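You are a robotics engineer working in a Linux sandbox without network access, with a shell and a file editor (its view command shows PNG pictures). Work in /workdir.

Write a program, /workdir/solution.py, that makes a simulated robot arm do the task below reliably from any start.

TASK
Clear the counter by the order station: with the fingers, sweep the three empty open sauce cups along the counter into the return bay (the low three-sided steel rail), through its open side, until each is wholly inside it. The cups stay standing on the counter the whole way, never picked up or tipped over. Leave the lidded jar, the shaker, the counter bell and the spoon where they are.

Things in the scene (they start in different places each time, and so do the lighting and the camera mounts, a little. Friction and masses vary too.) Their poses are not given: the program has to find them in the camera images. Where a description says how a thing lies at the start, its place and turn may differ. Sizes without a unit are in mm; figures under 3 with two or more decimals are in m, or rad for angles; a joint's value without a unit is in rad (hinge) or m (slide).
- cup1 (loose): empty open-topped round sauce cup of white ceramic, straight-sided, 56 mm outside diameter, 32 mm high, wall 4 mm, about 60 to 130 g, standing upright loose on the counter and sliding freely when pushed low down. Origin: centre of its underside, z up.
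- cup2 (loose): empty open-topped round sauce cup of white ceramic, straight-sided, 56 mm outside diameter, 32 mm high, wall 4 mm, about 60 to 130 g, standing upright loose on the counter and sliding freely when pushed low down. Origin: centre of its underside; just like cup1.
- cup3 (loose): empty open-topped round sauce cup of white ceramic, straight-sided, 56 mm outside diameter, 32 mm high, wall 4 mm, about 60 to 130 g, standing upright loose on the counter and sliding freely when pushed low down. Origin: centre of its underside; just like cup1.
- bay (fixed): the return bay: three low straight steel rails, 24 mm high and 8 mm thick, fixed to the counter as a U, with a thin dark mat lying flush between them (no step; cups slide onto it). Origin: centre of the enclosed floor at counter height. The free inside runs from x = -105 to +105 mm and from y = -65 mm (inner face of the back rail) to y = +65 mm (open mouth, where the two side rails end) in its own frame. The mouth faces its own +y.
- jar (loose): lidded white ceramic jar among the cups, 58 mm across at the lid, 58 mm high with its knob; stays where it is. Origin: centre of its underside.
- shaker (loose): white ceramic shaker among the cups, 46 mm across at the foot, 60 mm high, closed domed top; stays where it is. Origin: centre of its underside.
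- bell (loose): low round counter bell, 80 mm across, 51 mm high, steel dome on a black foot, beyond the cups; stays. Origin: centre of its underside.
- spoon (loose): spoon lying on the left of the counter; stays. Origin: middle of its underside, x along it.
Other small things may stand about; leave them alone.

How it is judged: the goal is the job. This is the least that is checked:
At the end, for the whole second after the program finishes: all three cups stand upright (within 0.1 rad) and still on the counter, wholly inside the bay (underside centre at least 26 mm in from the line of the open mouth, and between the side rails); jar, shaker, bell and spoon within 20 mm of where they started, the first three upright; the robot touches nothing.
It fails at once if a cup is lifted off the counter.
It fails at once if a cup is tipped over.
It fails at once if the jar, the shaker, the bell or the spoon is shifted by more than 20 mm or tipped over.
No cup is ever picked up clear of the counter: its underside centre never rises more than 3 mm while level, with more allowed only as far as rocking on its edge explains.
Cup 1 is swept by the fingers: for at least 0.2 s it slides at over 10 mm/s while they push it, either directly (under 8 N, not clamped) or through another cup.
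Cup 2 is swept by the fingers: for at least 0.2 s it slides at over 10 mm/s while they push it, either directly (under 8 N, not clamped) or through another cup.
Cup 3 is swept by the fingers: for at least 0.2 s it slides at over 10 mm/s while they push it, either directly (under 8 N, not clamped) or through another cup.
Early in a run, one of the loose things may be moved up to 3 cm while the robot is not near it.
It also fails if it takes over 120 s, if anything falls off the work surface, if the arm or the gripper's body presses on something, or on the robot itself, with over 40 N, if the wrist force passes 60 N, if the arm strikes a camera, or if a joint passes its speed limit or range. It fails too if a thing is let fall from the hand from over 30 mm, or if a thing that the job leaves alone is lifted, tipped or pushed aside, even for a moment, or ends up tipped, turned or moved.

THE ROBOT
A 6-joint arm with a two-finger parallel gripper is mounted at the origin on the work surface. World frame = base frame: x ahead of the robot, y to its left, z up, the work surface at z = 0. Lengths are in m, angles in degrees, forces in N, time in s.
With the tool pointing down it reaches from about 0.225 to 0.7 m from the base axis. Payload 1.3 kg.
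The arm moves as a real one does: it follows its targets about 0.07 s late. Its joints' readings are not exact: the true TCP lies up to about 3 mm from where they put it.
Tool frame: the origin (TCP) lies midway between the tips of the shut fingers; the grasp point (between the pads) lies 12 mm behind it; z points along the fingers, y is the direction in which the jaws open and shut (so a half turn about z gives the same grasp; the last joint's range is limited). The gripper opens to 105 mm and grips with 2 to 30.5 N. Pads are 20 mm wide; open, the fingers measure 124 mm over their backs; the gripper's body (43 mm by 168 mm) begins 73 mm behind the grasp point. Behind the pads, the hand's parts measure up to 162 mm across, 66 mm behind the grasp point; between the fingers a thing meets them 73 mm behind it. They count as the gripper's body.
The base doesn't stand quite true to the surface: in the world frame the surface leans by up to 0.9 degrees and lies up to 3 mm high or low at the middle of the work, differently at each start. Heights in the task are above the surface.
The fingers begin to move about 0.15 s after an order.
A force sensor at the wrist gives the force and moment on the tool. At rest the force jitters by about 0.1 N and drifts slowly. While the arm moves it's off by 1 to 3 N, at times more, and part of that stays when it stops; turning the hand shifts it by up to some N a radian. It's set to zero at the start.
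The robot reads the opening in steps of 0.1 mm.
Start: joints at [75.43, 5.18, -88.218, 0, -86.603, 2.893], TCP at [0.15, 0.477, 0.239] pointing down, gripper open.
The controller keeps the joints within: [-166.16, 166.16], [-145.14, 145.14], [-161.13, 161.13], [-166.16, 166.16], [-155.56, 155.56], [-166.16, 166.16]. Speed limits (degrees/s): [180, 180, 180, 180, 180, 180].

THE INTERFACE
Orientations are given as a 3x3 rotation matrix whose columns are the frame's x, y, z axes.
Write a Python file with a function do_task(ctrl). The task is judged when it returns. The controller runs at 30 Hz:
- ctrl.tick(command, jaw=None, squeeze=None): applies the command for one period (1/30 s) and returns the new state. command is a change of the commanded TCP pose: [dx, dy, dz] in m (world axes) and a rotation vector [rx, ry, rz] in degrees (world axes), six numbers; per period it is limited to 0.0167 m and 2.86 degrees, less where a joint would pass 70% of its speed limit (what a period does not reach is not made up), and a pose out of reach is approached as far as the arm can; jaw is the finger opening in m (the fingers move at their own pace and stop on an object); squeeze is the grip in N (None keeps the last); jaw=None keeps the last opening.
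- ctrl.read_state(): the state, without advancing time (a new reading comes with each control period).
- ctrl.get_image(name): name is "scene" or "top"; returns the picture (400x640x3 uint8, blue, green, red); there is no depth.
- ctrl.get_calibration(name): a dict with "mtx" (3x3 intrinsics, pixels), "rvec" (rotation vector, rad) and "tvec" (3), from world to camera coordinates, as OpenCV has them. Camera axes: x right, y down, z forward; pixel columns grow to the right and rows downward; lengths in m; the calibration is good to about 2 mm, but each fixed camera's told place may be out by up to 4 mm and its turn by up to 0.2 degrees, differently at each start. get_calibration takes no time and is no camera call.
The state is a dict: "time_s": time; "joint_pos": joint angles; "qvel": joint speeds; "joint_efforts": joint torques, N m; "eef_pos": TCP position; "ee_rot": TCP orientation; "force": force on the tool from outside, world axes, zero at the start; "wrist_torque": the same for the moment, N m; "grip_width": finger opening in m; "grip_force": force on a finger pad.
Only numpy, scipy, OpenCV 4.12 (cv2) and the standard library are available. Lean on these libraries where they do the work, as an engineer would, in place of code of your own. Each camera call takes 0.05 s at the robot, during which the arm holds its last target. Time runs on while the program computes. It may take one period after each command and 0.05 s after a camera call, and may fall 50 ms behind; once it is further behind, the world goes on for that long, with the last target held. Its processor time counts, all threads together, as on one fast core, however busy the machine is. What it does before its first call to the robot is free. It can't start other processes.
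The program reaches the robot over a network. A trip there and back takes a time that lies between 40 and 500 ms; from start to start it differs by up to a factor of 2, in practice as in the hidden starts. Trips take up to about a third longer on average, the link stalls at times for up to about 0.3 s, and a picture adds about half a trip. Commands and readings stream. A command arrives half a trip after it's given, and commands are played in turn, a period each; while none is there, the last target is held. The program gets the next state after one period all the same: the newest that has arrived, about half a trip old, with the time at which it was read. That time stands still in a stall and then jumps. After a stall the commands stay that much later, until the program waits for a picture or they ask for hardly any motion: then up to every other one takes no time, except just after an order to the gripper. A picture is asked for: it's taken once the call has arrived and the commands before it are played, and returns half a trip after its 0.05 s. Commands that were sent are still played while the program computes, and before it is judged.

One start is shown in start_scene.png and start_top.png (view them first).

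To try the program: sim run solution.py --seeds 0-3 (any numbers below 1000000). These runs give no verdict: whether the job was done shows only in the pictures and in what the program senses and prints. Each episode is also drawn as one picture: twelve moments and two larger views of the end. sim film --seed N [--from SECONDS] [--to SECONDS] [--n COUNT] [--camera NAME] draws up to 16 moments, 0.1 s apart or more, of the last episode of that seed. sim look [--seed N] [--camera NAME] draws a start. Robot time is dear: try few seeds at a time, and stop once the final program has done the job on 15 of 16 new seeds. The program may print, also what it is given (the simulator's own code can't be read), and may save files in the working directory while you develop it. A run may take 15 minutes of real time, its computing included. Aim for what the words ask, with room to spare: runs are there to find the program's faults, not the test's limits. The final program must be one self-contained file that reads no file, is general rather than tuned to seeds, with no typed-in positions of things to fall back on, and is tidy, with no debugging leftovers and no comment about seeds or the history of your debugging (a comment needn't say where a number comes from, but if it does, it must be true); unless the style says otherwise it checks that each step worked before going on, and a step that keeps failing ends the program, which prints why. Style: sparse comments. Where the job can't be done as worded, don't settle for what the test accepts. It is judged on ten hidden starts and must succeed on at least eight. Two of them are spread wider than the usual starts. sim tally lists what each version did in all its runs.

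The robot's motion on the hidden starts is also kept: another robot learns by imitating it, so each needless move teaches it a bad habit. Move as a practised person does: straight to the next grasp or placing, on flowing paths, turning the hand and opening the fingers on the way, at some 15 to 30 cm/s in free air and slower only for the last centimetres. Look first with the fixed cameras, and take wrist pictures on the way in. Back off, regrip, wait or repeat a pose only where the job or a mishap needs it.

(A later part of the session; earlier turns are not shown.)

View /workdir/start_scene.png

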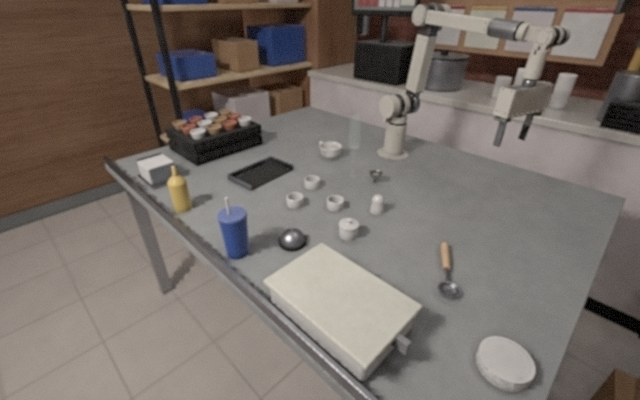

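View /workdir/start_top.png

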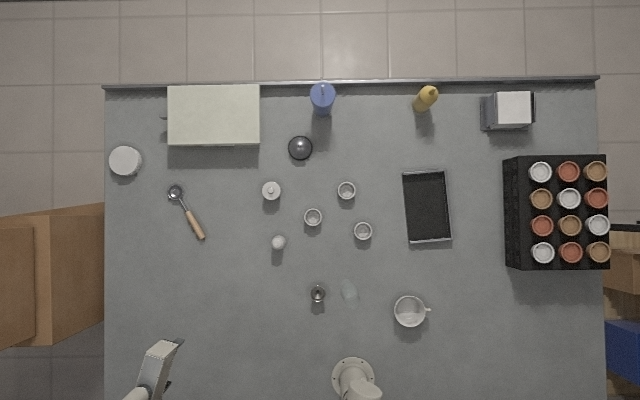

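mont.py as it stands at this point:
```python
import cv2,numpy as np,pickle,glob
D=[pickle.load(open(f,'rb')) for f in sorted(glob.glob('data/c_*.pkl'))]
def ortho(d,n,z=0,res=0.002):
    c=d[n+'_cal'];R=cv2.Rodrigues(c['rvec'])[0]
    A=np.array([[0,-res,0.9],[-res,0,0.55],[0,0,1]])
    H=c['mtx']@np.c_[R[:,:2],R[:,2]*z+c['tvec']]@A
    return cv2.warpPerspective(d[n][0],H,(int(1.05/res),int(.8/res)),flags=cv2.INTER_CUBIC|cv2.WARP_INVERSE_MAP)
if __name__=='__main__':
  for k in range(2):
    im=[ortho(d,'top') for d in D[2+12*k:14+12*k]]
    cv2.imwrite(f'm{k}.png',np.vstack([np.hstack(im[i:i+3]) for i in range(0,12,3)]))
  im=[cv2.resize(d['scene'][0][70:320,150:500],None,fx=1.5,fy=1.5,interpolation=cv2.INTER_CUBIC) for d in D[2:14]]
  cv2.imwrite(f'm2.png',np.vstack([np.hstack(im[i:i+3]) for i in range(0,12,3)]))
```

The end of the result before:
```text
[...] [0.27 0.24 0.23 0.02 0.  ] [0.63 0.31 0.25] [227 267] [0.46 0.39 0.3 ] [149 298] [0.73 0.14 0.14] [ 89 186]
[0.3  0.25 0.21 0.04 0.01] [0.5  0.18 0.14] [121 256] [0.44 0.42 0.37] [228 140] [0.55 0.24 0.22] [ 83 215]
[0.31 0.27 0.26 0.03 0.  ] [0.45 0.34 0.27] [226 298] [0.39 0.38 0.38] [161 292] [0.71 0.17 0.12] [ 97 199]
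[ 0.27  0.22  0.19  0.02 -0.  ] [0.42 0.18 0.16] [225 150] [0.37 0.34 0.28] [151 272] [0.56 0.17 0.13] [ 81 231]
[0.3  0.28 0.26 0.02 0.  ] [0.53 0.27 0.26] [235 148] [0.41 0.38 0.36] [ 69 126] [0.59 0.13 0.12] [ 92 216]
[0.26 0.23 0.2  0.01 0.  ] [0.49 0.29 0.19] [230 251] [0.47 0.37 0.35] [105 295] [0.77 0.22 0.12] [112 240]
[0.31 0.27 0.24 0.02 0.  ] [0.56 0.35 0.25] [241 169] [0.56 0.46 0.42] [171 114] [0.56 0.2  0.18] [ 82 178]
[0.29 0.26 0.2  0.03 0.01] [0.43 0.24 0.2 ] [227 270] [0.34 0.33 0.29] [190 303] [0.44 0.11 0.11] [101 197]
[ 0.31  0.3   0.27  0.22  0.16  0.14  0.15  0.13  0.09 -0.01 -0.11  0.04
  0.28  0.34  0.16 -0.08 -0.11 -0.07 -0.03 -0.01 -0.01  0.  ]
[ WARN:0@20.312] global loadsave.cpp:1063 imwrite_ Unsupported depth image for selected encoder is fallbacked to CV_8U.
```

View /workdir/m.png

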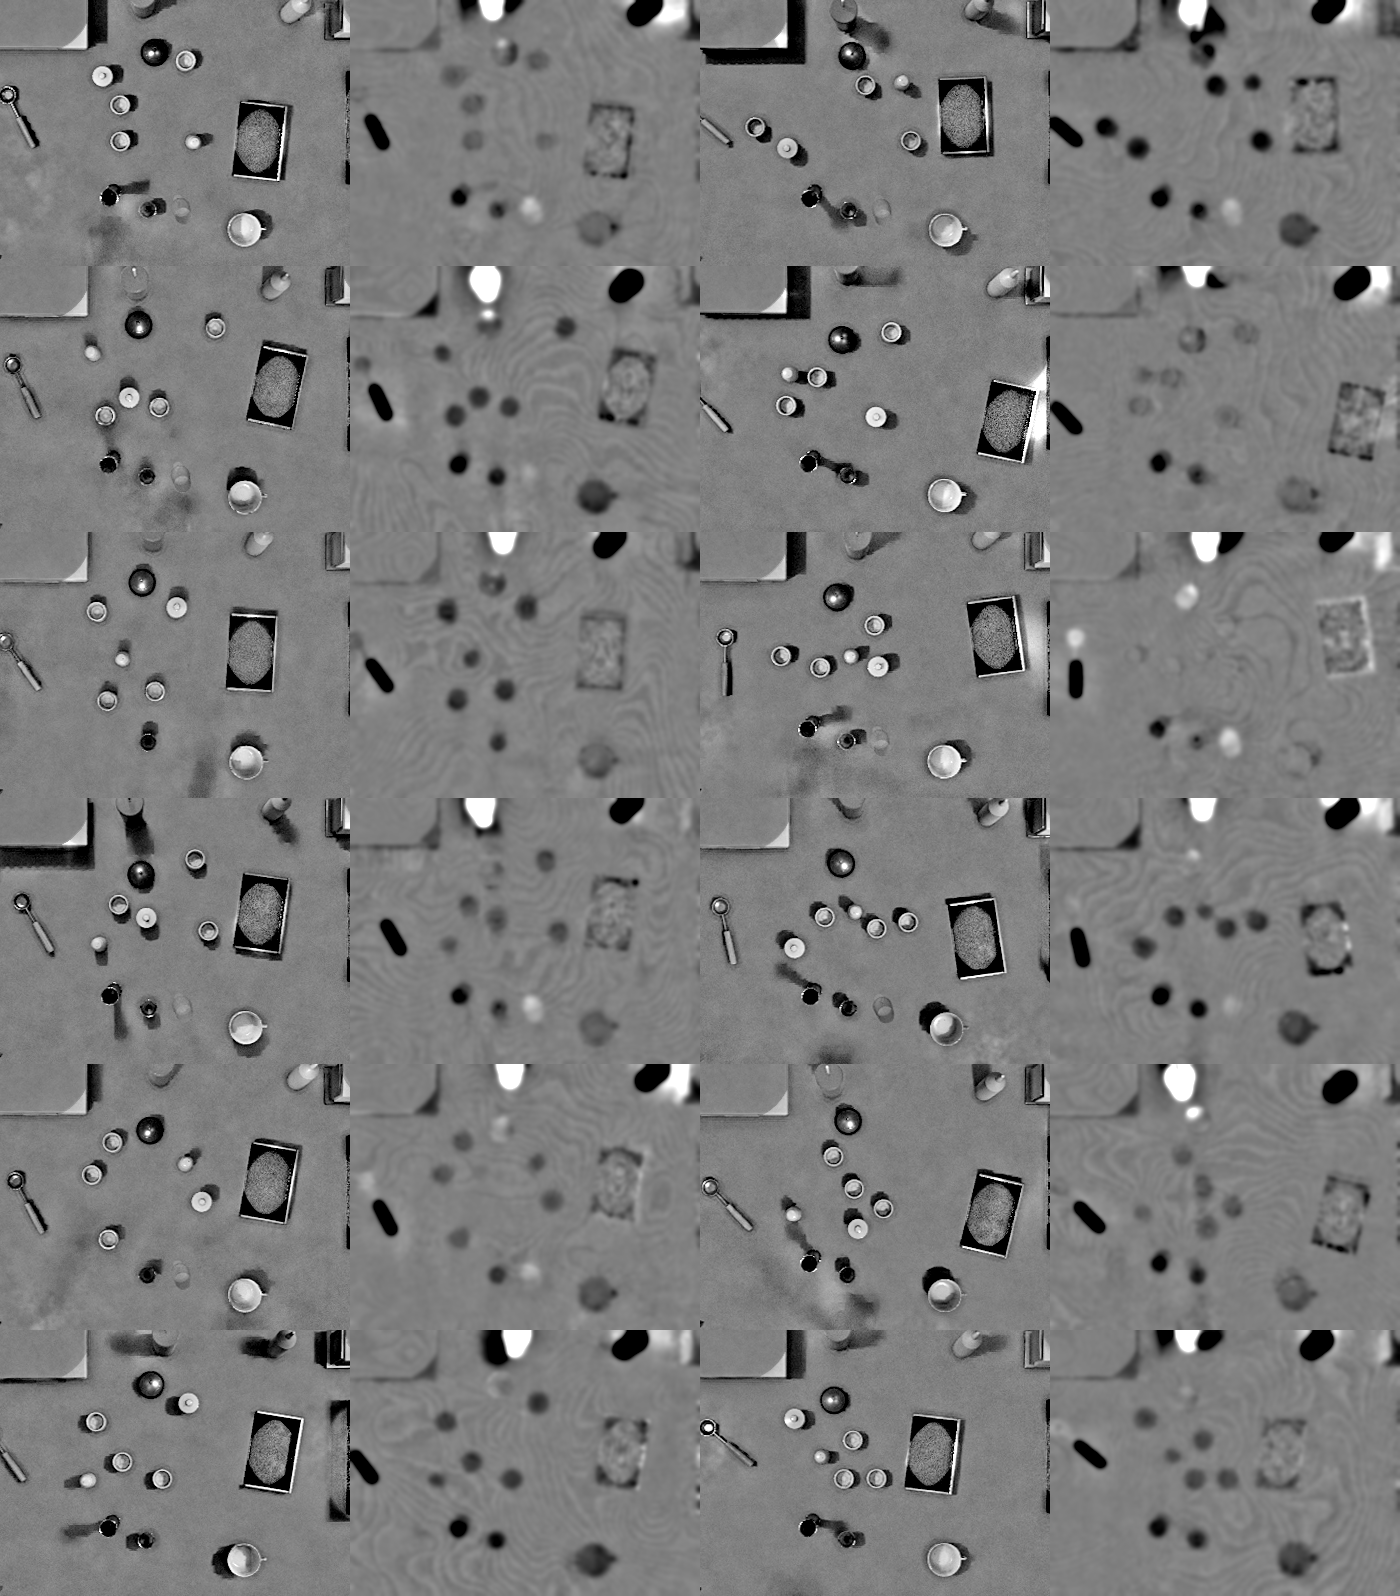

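```bash
cd /workdir; cat > solution.py <<'E'
"""Sweep three sauce cups into the return bay.

The half-open fingers form a fork that keeps a round cup centred while it is pushed.
Each sweep is routed round the other things by a search over the cup's place and the
fork's heading, then smoothed. Things are found with the top camera.
"""
from collections import namedtuple

import cv2
import numpy as np
from scipy import ndimage
from scipy.interpolate import BSpline
from scipy.optimize import least_squares, minimize
from scipy.sparse import csr_matrix
from scipy.sparse.csgraph import dijkstra
from scipy.spatial.transform import Rotation

cv2.setNumThreads(1)

DT = 1 / 30
CUP_R = 0.028
BAY_X, BAY_Y, RAIL_W, RAIL_H = 0.105, 0.065, 0.008, 0.024
SLOTS = np.array([[-0.065, -0.016], [0.0, -0.016], [0.065, -0.016]])  # bay frame

GAP, PAD_W, FINGER_T = 0.034, 0.020, 0.010
SEAT = np.sqrt(CUP_R**2 - (GAP / 2)**2) + PAD_W / 2  # from the TCP to a seated cup's centre
FINGER_CORNERS = np.array([[a * PAD_W / 2, s * (GAP / 2 + b * FINGER_T)]
                           for a, b in ((1, 1), (-1, 1), (-1, 0)) for s in (-1, 1)])
BODY_DISCS, BODY_R = np.array([[0, y] for y in np.linspace(-0.064, 0.064, 5)]), 0.028
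REACH = 0.775  # further out the elbow sinks to the height of things on the counter
WRIST_RANGE = np.radians(160)
PUSH_Z, CLEAR_Z, CRUISE_Z, PARK_Z = 0.014, 0.072, 0.105, 0.2
FREE_SPEED, PUSH_SPEED, TOUCH_SPEED, TURN_SPEED, ACCEL = 0.28, 0.14, 0.04, 1.35, 0.7
FORCE_LIMIT = 12.0
MIN_CLEARANCE = 0.003
MAX_SWEEPS = 7

RES = 0.003
ORIGIN = np.array([0.12, -0.57])
MAP = ORIGIN + RES * np.stack(np.mgrid[:270, :400], -1)


class Failure(Exception):
    pass


def unit(angle):
    return np.stack([np.cos(angle), np.sin(angle)], -1)


def turn(points, angle):
    c, s, x, y = np.cos(angle), np.sin(angle), points[..., 0], points[..., 1]
    return np.stack([c * x - s * y, s * x + c * y], -1)


def norm(v):
    return np.sqrt(np.einsum("...i,...i", v, v))


def bearing(v):
    return np.arctan2(v[..., 1], v[..., 0])


def wrap(angle):
    return (angle + np.pi) % (2 * np.pi) - np.pi


def interpolate(image, uv):
    flat = uv.reshape(-1, 2).astype(np.float32)
    rows = np.pad(flat, ((0, -len(flat) % 256), (0, 0))).reshape(-1, 256, 2)
    out = cv2.remap(image, rows, None, cv2.INTER_LINEAR, borderMode=cv2.BORDER_REPLICATE)
    return out.reshape((-1,) + image.shape[2:])[:len(flat)].reshape(uv.shape[:-1] + image.shape[2:])


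def on_map(field, xy):
    return interpolate(field, (xy - ORIGIN)[..., ::-1] / RES)


def distance_to(mask):
    return cv2.distanceTransform(np.uint8(~mask), cv2.DIST_L2, cv2.DIST_MASK_PRECISE) * np.float32(RES)


def disc_distance(discs):
    x, y = np.float32(MAP[:, :1, 0]), np.float32(MAP[:1, :, 1])
    field = np.ones(MAP.shape[:2], np.float32)
    for cx, cy, r in np.float32(discs):
        field = np.minimum(field, np.sqrt((x - cx)**2 + (y - cy)**2) - r)
    return field


def box_distance(xy, centre, half):
    return norm(np.maximum(np.abs(xy - centre) - half, 0))


class Bay(namedtuple("Bay", "centre yaw")):
    def to_world(self, xy):
        return self.centre + turn(xy, self.yaw)

    def to_local(self, xy):
        return turn(xy - self.centre, -self.yaw)

    def holds(self, cup):
        x, y = self.to_local(cup)
        return abs(x) < BAY_X and -BAY_Y < y < BAY_Y - CUP_R - 0.012

    def rail_distance(self):
        xy = self.to_local(MAP)
        xy[..., 0] = np.abs(xy[..., 0])
        w = RAIL_W / 2
        side = box_distance(xy, (BAY_X + w, -w), (w, BAY_Y + w))
        back = box_distance(xy, (0, -BAY_Y - w), (BAY_X, w))
        return np.float32(np.minimum(side, back))


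# ---------------------------------------------------------------- seeing

# A round thing is a set of (brighter radius, darker radius) pairs seen at some height.
Look = namedtuple("Look", "height pairs min_score radius")
CUP = Look(0.032, ((0.026, 0.0205), (0.026, 0.032)), 0.09, CUP_R)
KEEP = {
    "jar": Look(0.045, ((0.025, 0.034), (0.020, 0.034)), 0.2, 0.029),
    "bell": Look(0.008, ((0.046, 0.038),), 0.27, 0.040),
    "shaker": Look(0.042, ((0.015, 0.026), (0.007, 0.026)), 0.12, 0.025),
}
# Discs covering the spoon: (distance from the handle's middle towards the bowl, radius).
SPOON = np.array([(s, 0.013) for s in np.arange(-0.04, 0.1, 0.01)] + [(0.114, 0.029)])


class View:
    def __init__(self, image, calibration, state):
        rotation = cv2.Rodrigues(np.asarray(calibration["rvec"], float))[0]
        self.matrix = calibration["mtx"] @ np.c_[rotation, np.ravel(calibration["tvec"])]
        self.colour = np.log(np.float32(image) + 5)
        self.grey = np.log(cv2.cvtColor(np.float32(image), cv2.COLOR_BGR2GRAY) + 5)
        self.arm = self.arm_silhouette(state)
        self.arm_distance = distance_to(self.sample(self.arm, MAP, CUP.height) > 0)

    def project(self, xy, z):
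        m = self.matrix
        homography = np.c_[m[:, :2], m[:, 2] * z + m[:, 3]]
        return cv2.perspectiveTransform(np.float32(xy).reshape(-1, 1, 2), homography).reshape(xy.shape)

    def sample(self, image, xy, z):
        return interpolate(image, self.project(xy, z))

    def arm_silhouette(self, state):
        tcp, (base, shoulder) = state["eef_pos"], np.radians(state["joint_pos"][:2])
        ring = unit(np.arange(12) * np.pi / 6)
        corners = np.array([[a * 0.024, b * 0.086] for a in (-1, 1) for b in (-1, 1)])
        body = tcp[:2] + turn(corners, bearing(state["ee_rot"][:2, 0]))
        elbow = 0.33 * np.sin(shoulder) * unit(base), 0.19 + 0.33 * np.cos(shoulder)
        wrist = self.project(tcp[:2] + 0.05 * ring, tcp[2] + 0.25)
        fingers = self.project(tcp[:2] + 0.028 * ring, tcp[2])
        parts = [
            [fingers, wrist],
            [self.project(body, tcp[2] + z) for z in (0.08, 0.18)],
            [wrist, self.project(elbow[0] + 0.06 * ring, elbow[1])],
            [self.project(elbow[0] + 0.09 * ring, elbow[1]), self.project(0.08 * ring, 0)],
        ]
        mask = np.zeros(self.grey.shape, np.uint8)
        for part in parts:
            cv2.fillConvexPoly(mask, cv2.convexHull(np.int32(np.round(np.vstack(part)))), 255)
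        return mask

    def hides(self, xy, radius):
        return on_map(self.arm_distance, xy) < radius

    def score(self, look, xy, spokes):
        rays = unit(np.arange(spokes) * 2 * np.pi / spokes)[:, None]
        ring = {r: self.sample(self.grey, xy + r * rays, look.height) for r in set(sum(look.pairs, ()))}
        contrast = np.min([ring[a] - ring[b] for a, b in look.pairs], 0)
        return np.sort(contrast, 0)[:spokes * 3 // 4].mean(0)

    def find_round(self, look, where, count):
        """The best matches among the map cells `where`, as a list of centres."""
        flat = self.sample(self.grey, MAP, look.height)
        ring = {}
        for r in set(sum(look.pairs, ())):
            kernel = np.maximum(0, 1 - np.abs(np.hypot(*np.mgrid[-17:18, -17:18]) - r / RES))
            ring[r] = cv2.filter2D(flat, -1, kernel / kernel.sum())
        response = np.min([ring[a] - ring[b] for a, b in look.pairs], 0)
        peaks = where & (response == cv2.dilate(response, np.ones((9, 9), np.uint8)))
        patch = np.mgrid[-3:4, -3:4].reshape(2, -1).T
        centres = MAP[peaks][np.argsort(-response[peaks])[:30]]
        if not len(centres):
            return []
        for step in (0.0015, 0.0005):
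            trials = centres[:, None] + step * patch
            scores = self.score(look, trials.reshape(-1, 2), 24).reshape(len(centres), -1)
            centres = trials[np.arange(len(centres)), scores.argmax(1)]
        scores, found = scores.max(1), []
        for i in np.argsort(-scores):
            if scores[i] > look.min_score and all(norm(centres[i] - c) > 0.04 for c in found):
                found.append(centres[i])
        return found[:count]

    def blobs(self, mask):
        """Each blob's centre, length, width, direction and the share of its box that it fills."""
        for contour in cv2.findContours(np.uint8(mask), cv2.RETR_EXTERNAL, cv2.CHAIN_APPROX_NONE)[0]:
            if len(contour) > 30:
                box = ORIGIN + RES * cv2.boxPoints(cv2.minAreaRect(contour))[:, ::-1]
                short, long = sorted([box[1] - box[0], box[2] - box[1]], key=norm)
                fill = cv2.contourArea(contour) * RES**2 / max(norm(long) * norm(short), 1e-6)
                yield box.mean(0), norm(long), norm(short), bearing(long), fill

    def find_bay(self, cups):
        flat = cv2.GaussianBlur(self.sample(self.grey, MAP, RAIL_H / 2), (0, 0), 1)
        mats = []
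        for depth in (0.45, 0.6, 0.8):
            dark = ndimage.binary_opening(flat < np.median(flat) - depth, iterations=5, structure=np.ones((3, 3)))
            mats += [(abs(length - 2 * BAY_X) + abs(width - 2 * BAY_Y) + 0.1 * (1 - fill), *centre, yaw)
                     for centre, length, width, yaw, fill in self.blobs(dark)]
        if not mats or min(mats)[0] > 0.06:
            raise Failure("the bay is not in sight")
        _, x, y, yaw = min(mats)
        if Bay(np.array([x, y]), yaw).to_local(np.mean(cups, 0))[1] < 0:
            yaw += np.pi
        along = np.linspace(-0.85, 0.85, 24)

        def edge_contrast(pose):
            bay, total = Bay(pose[:2], pose[2]), 0
            for nx, ny, z in ((1, 0, RAIL_H), (-1, 0, RAIL_H), (0, -1, RAIL_H), (0, 1, 0)):
                edge = np.c_[nx + abs(ny) * along, ny + abs(nx) * along] * (BAY_X, BAY_Y)
                across = 0.0025 * np.array([[[nx, ny]], [[-nx, -ny]]])
                outer, inner = self.sample(self.grey, bay.to_world(edge + across), z)
                total += np.minimum(outer - inner, 1).mean()
            return -total

        simplex = [x, y, yaw] + np.vstack([np.zeros(3), np.diag([0.003, 0.003, 0.02])])
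        fit = minimize(edge_contrast, simplex[0], method="Nelder-Mead",
                       options=dict(initial_simplex=simplex, xatol=5e-4, fatol=0.01, maxfev=80))
        return Bay(fit.x[:2], fit.x[2])

    def tints(self):
        """Two colour channels that shadows leave unchanged."""
        b, g, r = cv2.split(self.sample(self.colour, MAP, 0.01))
        return r - (b + g) / 2, g - b

    def find_spoon(self):
        warm = cv2.GaussianBlur(self.tints()[0], (0, 0), 0.8)
        handles = [(abs(length - 0.095) + abs(width - 0.02), *centre, yaw)
                   for centre, length, width, yaw, _ in self.blobs(warm > np.median(warm) + 0.12)]
        if not handles or min(handles)[0] > 0.025:
            return None
        _, x, y, yaw = min(handles)
        bowl = 0.022 * unit(np.arange(24) * np.pi / 12)[:, None] * np.array([[0.6], [0.8], [1], [1.2]])
        ends = [np.c_[(x, y) + SPOON[:, :1] * unit(a), SPOON[:, 1]] for a in (yaw, yaw + np.pi)]
        return max(ends, key=lambda discs: self.sample(self.grey, discs[-1, :2] + bowl, 0.015).std(1).mean())

    def find_clutter(self, known):
        """Map cells outside `known` that are not bare counter."""
        odd = np.zeros(MAP.shape[:2], np.float32)
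        for tint in self.tints():
            tint = cv2.GaussianBlur(tint, (0, 0), 2)
            level = np.uint8(np.clip(128.5 + 1000 * (tint - np.median(tint)), 0, 255))
            odd += (np.float32(level) - cv2.medianBlur(level, 51))**2
        flat = cv2.GaussianBlur(self.sample(self.grey, MAP, 0.01), (0, 0), 0.6)
        counter = cv2.medianBlur(np.uint8(flat * 45), 25) / 45
        step = cv2.morphologyEx(flat, cv2.MORPH_GRADIENT, np.ones((3, 3), np.uint8))
        lit = cv2.dilate(flat, np.ones((3, 3), np.uint8)) - counter
        mask = (np.sqrt(odd) > 13) | (step > 0.55) | ((step > 0.25) & (lit > 0.2))
        labels, _ = ndimage.label(mask & ~known, np.ones((3, 3)))
        return (labels > 0) & (np.bincount(labels.ravel())[labels] > 25)


class Scene:
    """What is known about the counter; a thing hidden by the arm keeps its last place."""

    def __init__(self, view):
        in_reach = (norm(MAP) < REACH + 0.05) & (view.arm_distance > 0)
        self.cups = view.find_round(CUP, in_reach, 3)
        if len(self.cups) < 3:
            raise Failure(f"only {len(self.cups)} cups are in sight")
        self.bay = view.find_bay(self.cups)
        self.rails = self.bay.rail_distance()
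        self.keep = {}
        spoon = view.find_spoon()
        if spoon is not None:
            self.keep["spoon"] = spoon
        bay_area = box_distance(self.bay.to_local(MAP), 0, (BAY_X, BAY_Y)) < RAIL_W + 0.018
        self.search_area = in_reach
        for name, look in KEEP.items():
            for centre in view.find_round(look, in_reach & (self.distance(self.cups) > 0.015), 1):
                self.keep[name] = np.array([[*centre, look.radius]])
        known = bay_area | (self.distance(self.cups) < 0.018) | (view.arm_distance < 0.01)
        # Unknown things count as tall: the hand's body goes round them too.
        self.clutter = distance_to(view.find_clutter(known))

    def distance(self, cups):
        return disc_distance([(*c, CUP_R) for c in cups] + [d for discs in self.keep.values() for d in discs])

    def update(self, view):
        """Takes in a new picture; returns whether all three cups were seen."""
        seen = view.find_round(CUP, self.search_area & (view.arm_distance > 0.012), 3)
        unseen = [c for c in self.cups if all(norm(c - s) > 0.04 for s in seen)]
        unseen.sort(key=lambda c: not view.hides(c, 0.04))
        self.cups = (seen + unseen)[:3]
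        for name, old in list(self.keep.items()):
            del self.keep[name]
            if name == "spoon":
                new = view.find_spoon()
            else:
                near = (norm(MAP - old[0, :2]) < 0.04) & (self.distance(self.cups) > 0.015)
                found = view.find_round(KEEP[name], near, 1)
                new = np.array([[*found[0], old[0, 2]]]) if found else None
            valid = (new is not None and norm(new[0, :2] - old[0, :2]) < 0.06
                     and not view.hides(new[:, :2], new[:, 2] / 2).any())
            self.keep[name] = new if valid else old
        return len(seen) == 3


# ---------------------------------------------------------------- planning

STEPS = np.array(sorted(((i, j) for i in range(-2, 3) for j in range(-2, 3) if np.gcd(i, j) == 1),
                        key=lambda s: np.arctan2(s[1], s[0])))
HEADINGS = bearing(STEPS)
CELL = 0.008
TURN_COST = 0.015
STANDOFFS = np.linspace(0.008, 0.022, 8)


def penalty(clearance):
    return np.exp(np.minimum((0.018 - clearance) / 0.005, 12))


class Room:
    """The free space for one cup and the hand behind it."""

    def __init__(self, scene, others):
        # Brushing a rail or another cup does no harm, so these get less of a berth.
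        harmless = np.minimum(scene.rails + 0.004, disc_distance([(*c, CUP_R - 0.006) for c in others]))
        self.low = np.minimum.reduce([scene.distance([]), scene.clutter, harmless])
        self.tall = scene.clutter

    def finger_clearance(self, tcp, heading):
        return np.min([on_map(self.low, tcp + turn(p, heading)) for p in FINGER_CORNERS], 0)

    def body_clearance(self, tcp, heading):
        return np.min([on_map(self.tall, tcp + turn(p, heading)) for p in BODY_DISCS], 0) - BODY_R

    def hand_clearances(self, cup, heading, standoff=0.0):
        tcp = cup - (SEAT + standoff) * unit(heading)
        return [self.finger_clearance(tcp, heading), self.body_clearance(tcp, heading), REACH - norm(tcp)]

    def clearances(self, cup, heading):
        return [on_map(self.low, cup) - CUP_R] + self.hand_clearances(cup, heading)

    def landing_penalty(self, cup, heading):
        return 0.03 * sum(map(penalty, self.hand_clearances(cup, heading, 0.013)))


class Routes:
    """Cheapest ways from one cup to everywhere, over a lattice of place and heading."""

    def __init__(self, scene, cup, others):
        self.room, self.cup = Room(scene, others), cup
        ends = np.vstack([cup, scene.bay.to_world(SLOTS)])
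        low = np.floor((ends.min(0) - (0.16, 0.08) - cup) / CELL).astype(int)
        high = np.ceil((ends.max(0) + (0.16, 0.08) - cup) / CELL).astype(int)
        self.xy = cup + CELL * np.stack(np.mgrid[low[0]:high[0], low[1]:high[1]], -1)
        cost = 1 + sum(map(penalty, self.room.clearances(self.xy[:, :, None], HEADINGS)))
        cost[:2] = cost[-2:] = cost[:, :2] = cost[:, -2:] = 1e7
        self.node = np.arange(cost.size).reshape(cost.shape)
        ahead = np.clip(self.node + (STEPS[:, 0] * cost.shape[1] + STEPS[:, 1]) * len(STEPS), 0, cost.size - 1)
        targets = np.stack([ahead, np.roll(self.node, 1, 2), np.roll(self.node, -1, 2)], -1)
        lengths = np.c_[CELL * norm(STEPS), np.full((len(STEPS), 2), TURN_COST)]
        weights = lengths * (cost[..., None] + cost.ravel()[targets]) / 2
        # One more node, the source, leads to every heading at the cup.
        weights = np.r_[weights.ravel(), 1e-6 + self.room.landing_penalty(cup, HEADINGS)]
        targets = np.r_[targets.ravel(), self.node[-low[0], -low[1]]]
        graph = csr_matrix((weights, targets, np.r_[np.arange(cost.size + 1) * 3, len(targets)]),
                           shape=(cost.size + 1,) * 2)
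        self.total, self.parent = dijkstra(graph, indices=cost.size, return_predecessors=True)

    def end(self, goal):
        nodes = self.node[tuple(np.round((goal - self.xy[0, 0]) / CELL).astype(int))]
        return nodes[self.total[nodes].argmin()]

    def cost(self, goal):
        return self.total[self.end(goal)]

    def path(self, goal):
        """The smoothed way to the goal, as rows of the cup's x, y and the fork's heading."""
        chain = [self.end(goal)]
        while self.parent[chain[-1]] != self.node.size:
            chain.append(self.parent[chain[-1]])
        i, j, k = np.unravel_index(chain[::-1], self.node.shape)
        rough = np.c_[self.xy[i, j], np.unwrap(HEADINGS[k])]
        return smooth(self.room, np.vstack([rough, [*goal, rough[-1, 2]]]))


def smooth(room, rough):
    scale = np.array([1, 1, 0.02])
    arc = np.r_[0, np.cumsum(norm(np.diff(rough * scale, axis=0)) + 1e-6)]
    count = int(arc[-1] / 0.035) + 4
    knots = np.r_[[0] * 3, np.linspace(0, 1, count - 2), [1] * 3]
    u = np.linspace(0, 1, 5 * count)
    ds = arc[-1] * u[1]
    basis = BSpline.design_matrix(u, knots, 3).toarray()
    first = np.linalg.lstsq(basis, np.c_[[np.interp(u * arc[-1], arc, c) for c in rough.T]].T, rcond=None)[0]
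    first[[0, -1], :2] = rough[[0, -1], :2]
    free = np.ones(first.shape, bool)
    free[[0, -1], :2] = False
    shifts = (np.eye(first.size).reshape(-1, count, 3) / scale)[free.ravel()]

    def control(x):
        return first + np.tensordot(x, shifts, 1)

    def residuals(x):
        path = basis @ control(x)
        cup, heading = path[..., :2], path[..., 2]
        rate = np.diff(path, axis=1) / ds
        bend = np.diff(rate, axis=1) / ds
        slip = wrap(bearing(rate) - (heading[:, 1:] + heading[:, :-1]) / 2)
        terms = [0.7 * norm(rate[..., :2]), 0.04 * rate[..., 2], 0.03 * bend[..., 0], 0.03 * bend[..., 1],
                 0.001 * bend[..., 2], 3 * slip + 40 * slip**3]
        terms += [np.sqrt(penalty(c)) for c in room.clearances(cup, heading)]
        terms.append(np.sqrt(room.landing_penalty(cup[:, :1], heading[:, :1]) / ds))
        return np.hstack(terms)

    def jacobian(x):
        probes = 3e-4 * np.eye(len(x))
        plus, minus = np.split(residuals(np.vstack([x + probes, x - probes])), 2)
        return (plus - minus).T / 6e-4

    fit = least_squares(lambda x: residuals(x[None])[0], np.zeros(len(shifts)), jacobian,
                        x_scale=0.01, ftol=2e-3, max_nfev=25)
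    return BSpline(knots, control(fit.x), 3)(np.linspace(0, 1, 20 * count))


def choose_sweep(scene, cups, fill_order=None):
    """Returns the estimated cost of all that is left, and the next sweep's routes and goal.

    Slots are filled from one end of the bay to the other, the easiest cup first.
    """
    slots = scene.bay.to_world(SLOTS)
    done = [c for c in cups if scene.bay.holds(c)]
    routes = [Routes(scene, c, [o for o in cups if o is not c]) for c in cups if not scene.bay.holds(c)]
    if not routes:
        return 0, None, None
    taken = {int(norm(slots - c).argmin()) for c in done}
    free = [k for k in range(len(slots)) if k not in taken]
    options = []
    for k in {free[0], free[-1]} if not taken else [min(free, key=lambda k: abs(k - 1))]:
        route = min(routes, key=lambda r: r.cost(slots[k]))
        cost = route.cost(slots[k])
        if fill_order is None and (not taken or cups is not scene.cups):
            cost += choose_sweep(scene, [slots[k] if c is route.cup else c for c in cups])[0]
        options.append((cost, route, slots[k]))
    return min(options, key=lambda option: option[0])


Sweep = namedtuple("Sweep", "room cup goal path standoff")


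def plan_sweep(routes, goal):
    room, path = routes.room, routes.path(goal)
    if min(c.min() for c in room.clearances(path[:, :2], path[:, 2])) < MIN_CLEARANCE:
        raise Failure(f"there is no clear way for the cup at {routes.cup.round(3)}")
    behind = [min(room.hand_clearances(path[0, :2], path[0, 2], s)) for s in STANDOFFS]
    to_cup = np.hypot(SEAT - PAD_W / 2 + STANDOFFS, GAP / 2) - CUP_R
    return Sweep(room, routes.cup, goal, path, STANDOFFS[np.minimum(behind, to_cup).argmax()])
E
cat > t1.py <<'E'
import time,sys,pickle,glob,cv2,numpy as np
from solution import *
D=[pickle.load(open(f,'rb')) for f in sorted(glob.glob('data/c_*.pkl'))]
def draw(v,img,sc,paths=(),S=1.5):
    g=ORIGIN+RES/S*np.stack(np.mgrid[:int(270*S),:int(400*S)],-1)
    o=v.sample(img,g,.024).copy()
    px=lambda p: tuple(np.int32(np.round((np.array(p)[:2]-ORIGIN)[::-1]/RES*S*16)))
    m=on_map(sc.clutter,g)<.001; o[m]=o[m]*.6+np.array([0,0,100])
    cs=cv2.findContours(np.uint8(on_map(v.arm_distance,g)<.001),0,1)[0]; cv2.drawContours(o,cs,-1,(255,0,255))
    for c in sc.cups: cv2.circle(o,px(c),int(.028/RES*S*16),(0,255,0),1,16,4)
    for (n,ds) in sc.keep.items():
        for d in ds: cv2.circle(o,px(d),int(d[2]/RES*S*16),dict(jar=(255,0,0),bell=(0,255,255),shaker=(255,255,0),spoon=(200,0,200))[n],1,16,4)
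    cv2.polylines(o,[np.array([px(p) for p in sc.bay.to_world(np.array([[-1,1],[-1,-1],[1,-1],[1,1]])*[.105,.065])])],False,(0,160,255),1,16,4)
    for k,P in enumerate(paths):
        col=[(255,255,255),(120,255,120),(255,180,120)][k%3]
        cv2.polylines(o,[np.array([px(p) for p in P])],False,col,1,16,4)
        for p in P[::25]:
            q=p[:2]-SEAT*unit(p[2])+turn(FINGER_CORNERS,p[2])
            for s in (0,1): cv2.polylines(o,[np.array([px(x) for x in q[s::2]])],True,col,1,16,4)
    return o[::-1,::-1][:,int(20*S):int(370*S)]
def sheet(ims,name,n=12):
    for k in range(0,len(ims),n):
        im=ims[k:k+n]; im+= [im[0]*0]*(-len(im)%3)
        cv2.imwrite(f'{name}{k//n}.png',np.vstack([np.hstack(im[i:i+3]) for i in range(0,len(im),3)]))
if __name__=='__main__':
  ims=[]
  for d in D[2:]+D[:2]:
    t=time.process_time(); v=View(d['top'][0],d['top_cal'],d['state']); sc=Scene(v); t1=time.process_time()
    c0=list(sc.cups); paths=[]; info=[]
    for k in range(3):
        ta=time.process_time(); _,r,g=choose_sweep(sc,sc.cups); tb=time.process_time()
        try: s=plan_sweep(r,g)
        except Failure as e: print(e); s=Sweep(r.room,r.cup,g,r.path(g),0)
        tc=time.process_time(); P=s.path; paths.append(P)
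        slip=abs(wrap(bearing(np.diff(P,axis=0))-P[1:,2])).max()
        info.append(f"[{tb-ta:.2f} {tc-tb:.2f} cl={[int(min(c.min(),.099)*1000) for c in r.room.clearances(P[:,:2],P[:,2])]} so={s.standoff*1e3:.0f} sl={slip*57:.0f}]")
        sc.cups=[g if c is r.cup else c for c in sc.cups]
    print(len(ims),f'{t1-t:.2f}',len(sc.keep),*info)
    sc.cups=c0; ims.append(draw(v,d['top'][0],sc,paths))
  sheet(ims,'m')
E
OMP_NUM_THREADS=1 OPENBLAS_NUM_THREADS=1 python3 t1.py
```

View /workdir/m0.png

View /workdir/m1.png

```text
0 0.48 4 [0.93 0.26 cl=[16, 23, 61, 31] so=16 sl=7] [0.18 0.16 cl=[14, 31, 98, 99] so=22 sl=3] [0.09 0.20 cl=[13, 18, 30, 99] so=22 sl=3]
1 0.44 4 [0.90 0.14 cl=[16, 41, 38, 99] so=22 sl=1] [0.22 0.24 cl=[15, 37, 35, 99] so=22 sl=2] [0.08 0.34 cl=[14, 18, 22, 99] so=12 sl=7]
2 0.44 4 [0.94 0.14 cl=[15, 30, 54, 39] so=22 sl=2] [0.20 0.15 cl=[15, 25, 85, 99] so=22 sl=5] [0.11 0.43 cl=[14, 8, 5, 99] so=22 sl=12]
there is no clear way for the cup at [0.566 0.197]
3 0.45 4 [1.41 0.14 cl=[15, 35, 34, 56] so=22 sl=2] [0.26 1.33 cl=[14, 17, 14, 99] so=8 sl=10] [0.13 0.72 cl=[12, 2, -15, 99] so=0 sl=83]
4 0.41 4 [1.05 0.18 cl=[16, 30, 25, 99] so=22 sl=5] [0.23 0.20 cl=[15, 28, 36, 99] so=22 sl=2] [0.11 0.30 cl=[14, 17, 36, 38] so=20 sl=6]
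5 0.43 4 [1.17 0.14 cl=[15, 34, 88, 99] so=22 sl=1] [0.25 0.22 cl=[14, 29, 84, 99] so=22 sl=2] [0.13 0.49 cl=[13, 18, 86, 62] so=22 sl=2]
there is no clear way for the cup at [0.579 0.192]
6 0.40 4 [0.86 0.10 cl=[16, 30, 99, 99] so=22 sl=2] [0.17 0.11 cl=[15, 37, 99, 42] so=22 sl=1] [0.09 1.35 cl=[2, 4, 30, 99] so=0 sl=10]
there is no clear way for the cup at [0.509 0.023]
7 0.47 4 [0.82 0.12 cl=[16, 29, 54, 99] so=22 sl=4] [0.18 0.41 cl=[15, 18, 8, 99] so=8 sl=17] [0.09 0.56 cl=[-40, 15, 0, 99] so=0 sl=25]
8 0.47 4 [1.26 0.41 cl=[15, 21, 18, 99] so=22 sl=3] [0.25 0.40 cl=[15, 20, 17, 99] so=22 sl=4] [0.11 0.51 cl=[14, 18, 17, 48] so=22 sl=4]
9 0.42 3 [0.78 0.21 cl=[16, 33, 30, 99] so=22 sl=2] [0.16 0.32 cl=[14, 32, 22, 99] so=12 sl=10] [0.08 0.22 cl=[14, 16, 5, 99] so=8 sl=9]
10 0.37 4 [0.98 0.26 cl=[15, 30, 60, 99] so=22 sl=2] [0.31 0.25 cl=[15, 28, 33, 99] so=18 sl=2] [0.11 0.31 cl=[14, 18, 43, 74] so=22 sl=2]
11 0.38 4 [0.54 0.19 cl=[16, 30, 73, 99] so=18 sl=5] [0.12 0.14 cl=[14, 35, 21, 99] so=12 sl=4] [0.06 0.20 cl=[13, 19, 11, 99] so=8 sl=18]
12 0.39 4 [0.72 0.19 cl=[16, 44, 28, 99] so=20 sl=3] [0.17 0.26 cl=[15, 26, 34, 99] so=22 sl=5] [0.07 0.29 cl=[14, 18, 22, 99] so=12 sl=5]
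13 0.43 4 [0.92 0.15 cl=[15, 38, 69, 99] so=22 sl=1] [0.19 0.24 cl=[15, 33, 58, 99] so=22 sl=2] [0.09 0.23 cl=[14, 17, 51, 99] so=22 sl=5]
there is no clear way for the cup at [0.593 0.195]
14 0.38 4 [1.30 0.19 cl=[16, 32, 44, 99] so=22 sl=2] [0.28 0.65 cl=[14, 41, 4, 99] so=22 sl=13] [0.14 1.02 cl=[14, 13, 2, 91] so=0 sl=27]
15 0.39 4 [1.14 0.23 cl=[16, 30, 84, 99] so=22 sl=1] [0.23 0.24 cl=[14, 33, 41, 99] so=22 sl=2] [0.12 0.28 cl=[14, 19, 40, 99] so=22 sl=3]
16 0.43 4 [1.02 0.14 cl=[16, 36, 46, 77] so=22 sl=1] [0.21 0.20 cl=[14, 36, 42, 79] so=22 sl=1] [0.13 0.36 cl=[14, 18, 39, 71] so=22 sl=3]
17 0.45 4 [1.09 0.21 cl=[16, 26, 99, 99] so=22 sl=5] [0.21 0.17 cl=[15, 33, 48, 99] so=22 sl=2] [0.12 0.23 cl=[14, 18, 56, 87] so=22 sl=2]
18 0.41 4 [1.15 0.12 cl=[15, 36, 99, 98] so=22 sl=1] [0.22 0.15 cl=[14, 32, 54, 94] so=22 sl=2] [0.16 0.43 cl=[14, 18, 68, 99] so=22 sl=3]
19 0.44 4 [0.59 0.10 cl=[16, 30, 98, 99] so=22 sl=2] [0.13 0.11 cl=[15, 36, 99, 99] so=22 sl=2] [0.07 0.26 cl=[14, 18, 79, 46] so=22 sl=2]
20 0.42 4 [1.07 0.61 cl=[16, 19, 35, 99] so=22 sl=3] [0.22 0.49 cl=[14, 19, 35, 99] so=22 sl=5] [0.10 0.82 cl=[13, 18, 4, 99] so=8 sl=28]
there is no clear way for the cup at [0.515 0.307]
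there is no clear way for the cup at [0.539 0.176]
21 0.44 4 [1.04 0.14 cl=[16, 31, 73, 46] so=22 sl=2] [0.21 2.20 cl=[9, 0, 3, 99] so=0 sl=23] [0.11 1.01 cl=[7, 0, -4, 99] so=0 sl=19]
22 0.41 4 [1.13 0.24 cl=[16, 28, 56, 64] so=16 sl=3] [0.24 0.21 cl=[15, 31, 99, 99] so=22 sl=4] [0.12 0.47 cl=[14, 18, 94, 99] so=22 sl=4]
there is no clear way for the cup at [0.585 0.23 ]
23 0.42 4 [1.05 0.14 cl=[15, 32, 42, 99] so=22 sl=1] [0.21 0.23 cl=[15, 35, 49, 99] so=22 sl=2] [0.11 0.61 cl=[14, 15, 1, 99] so=0 sl=12]
24 0.41 4 [0.95 0.24 cl=[16, 17, 14, 99] so=22 sl=7] [0.19 0.21 cl=[15, 18, 13, 99] so=22 sl=7] [0.11 0.35 cl=[14, 18, 13, 99] so=22 sl=7]
25 0.42 4 [1.25 0.18 cl=[15, 34, 29, 99] so=22 sl=4] [0.26 0.23 cl=[15, 30, 31, 99] so=22 sl=4] [0.15 0.45 cl=[14, 18, 32, 84] so=22 sl=6]
```

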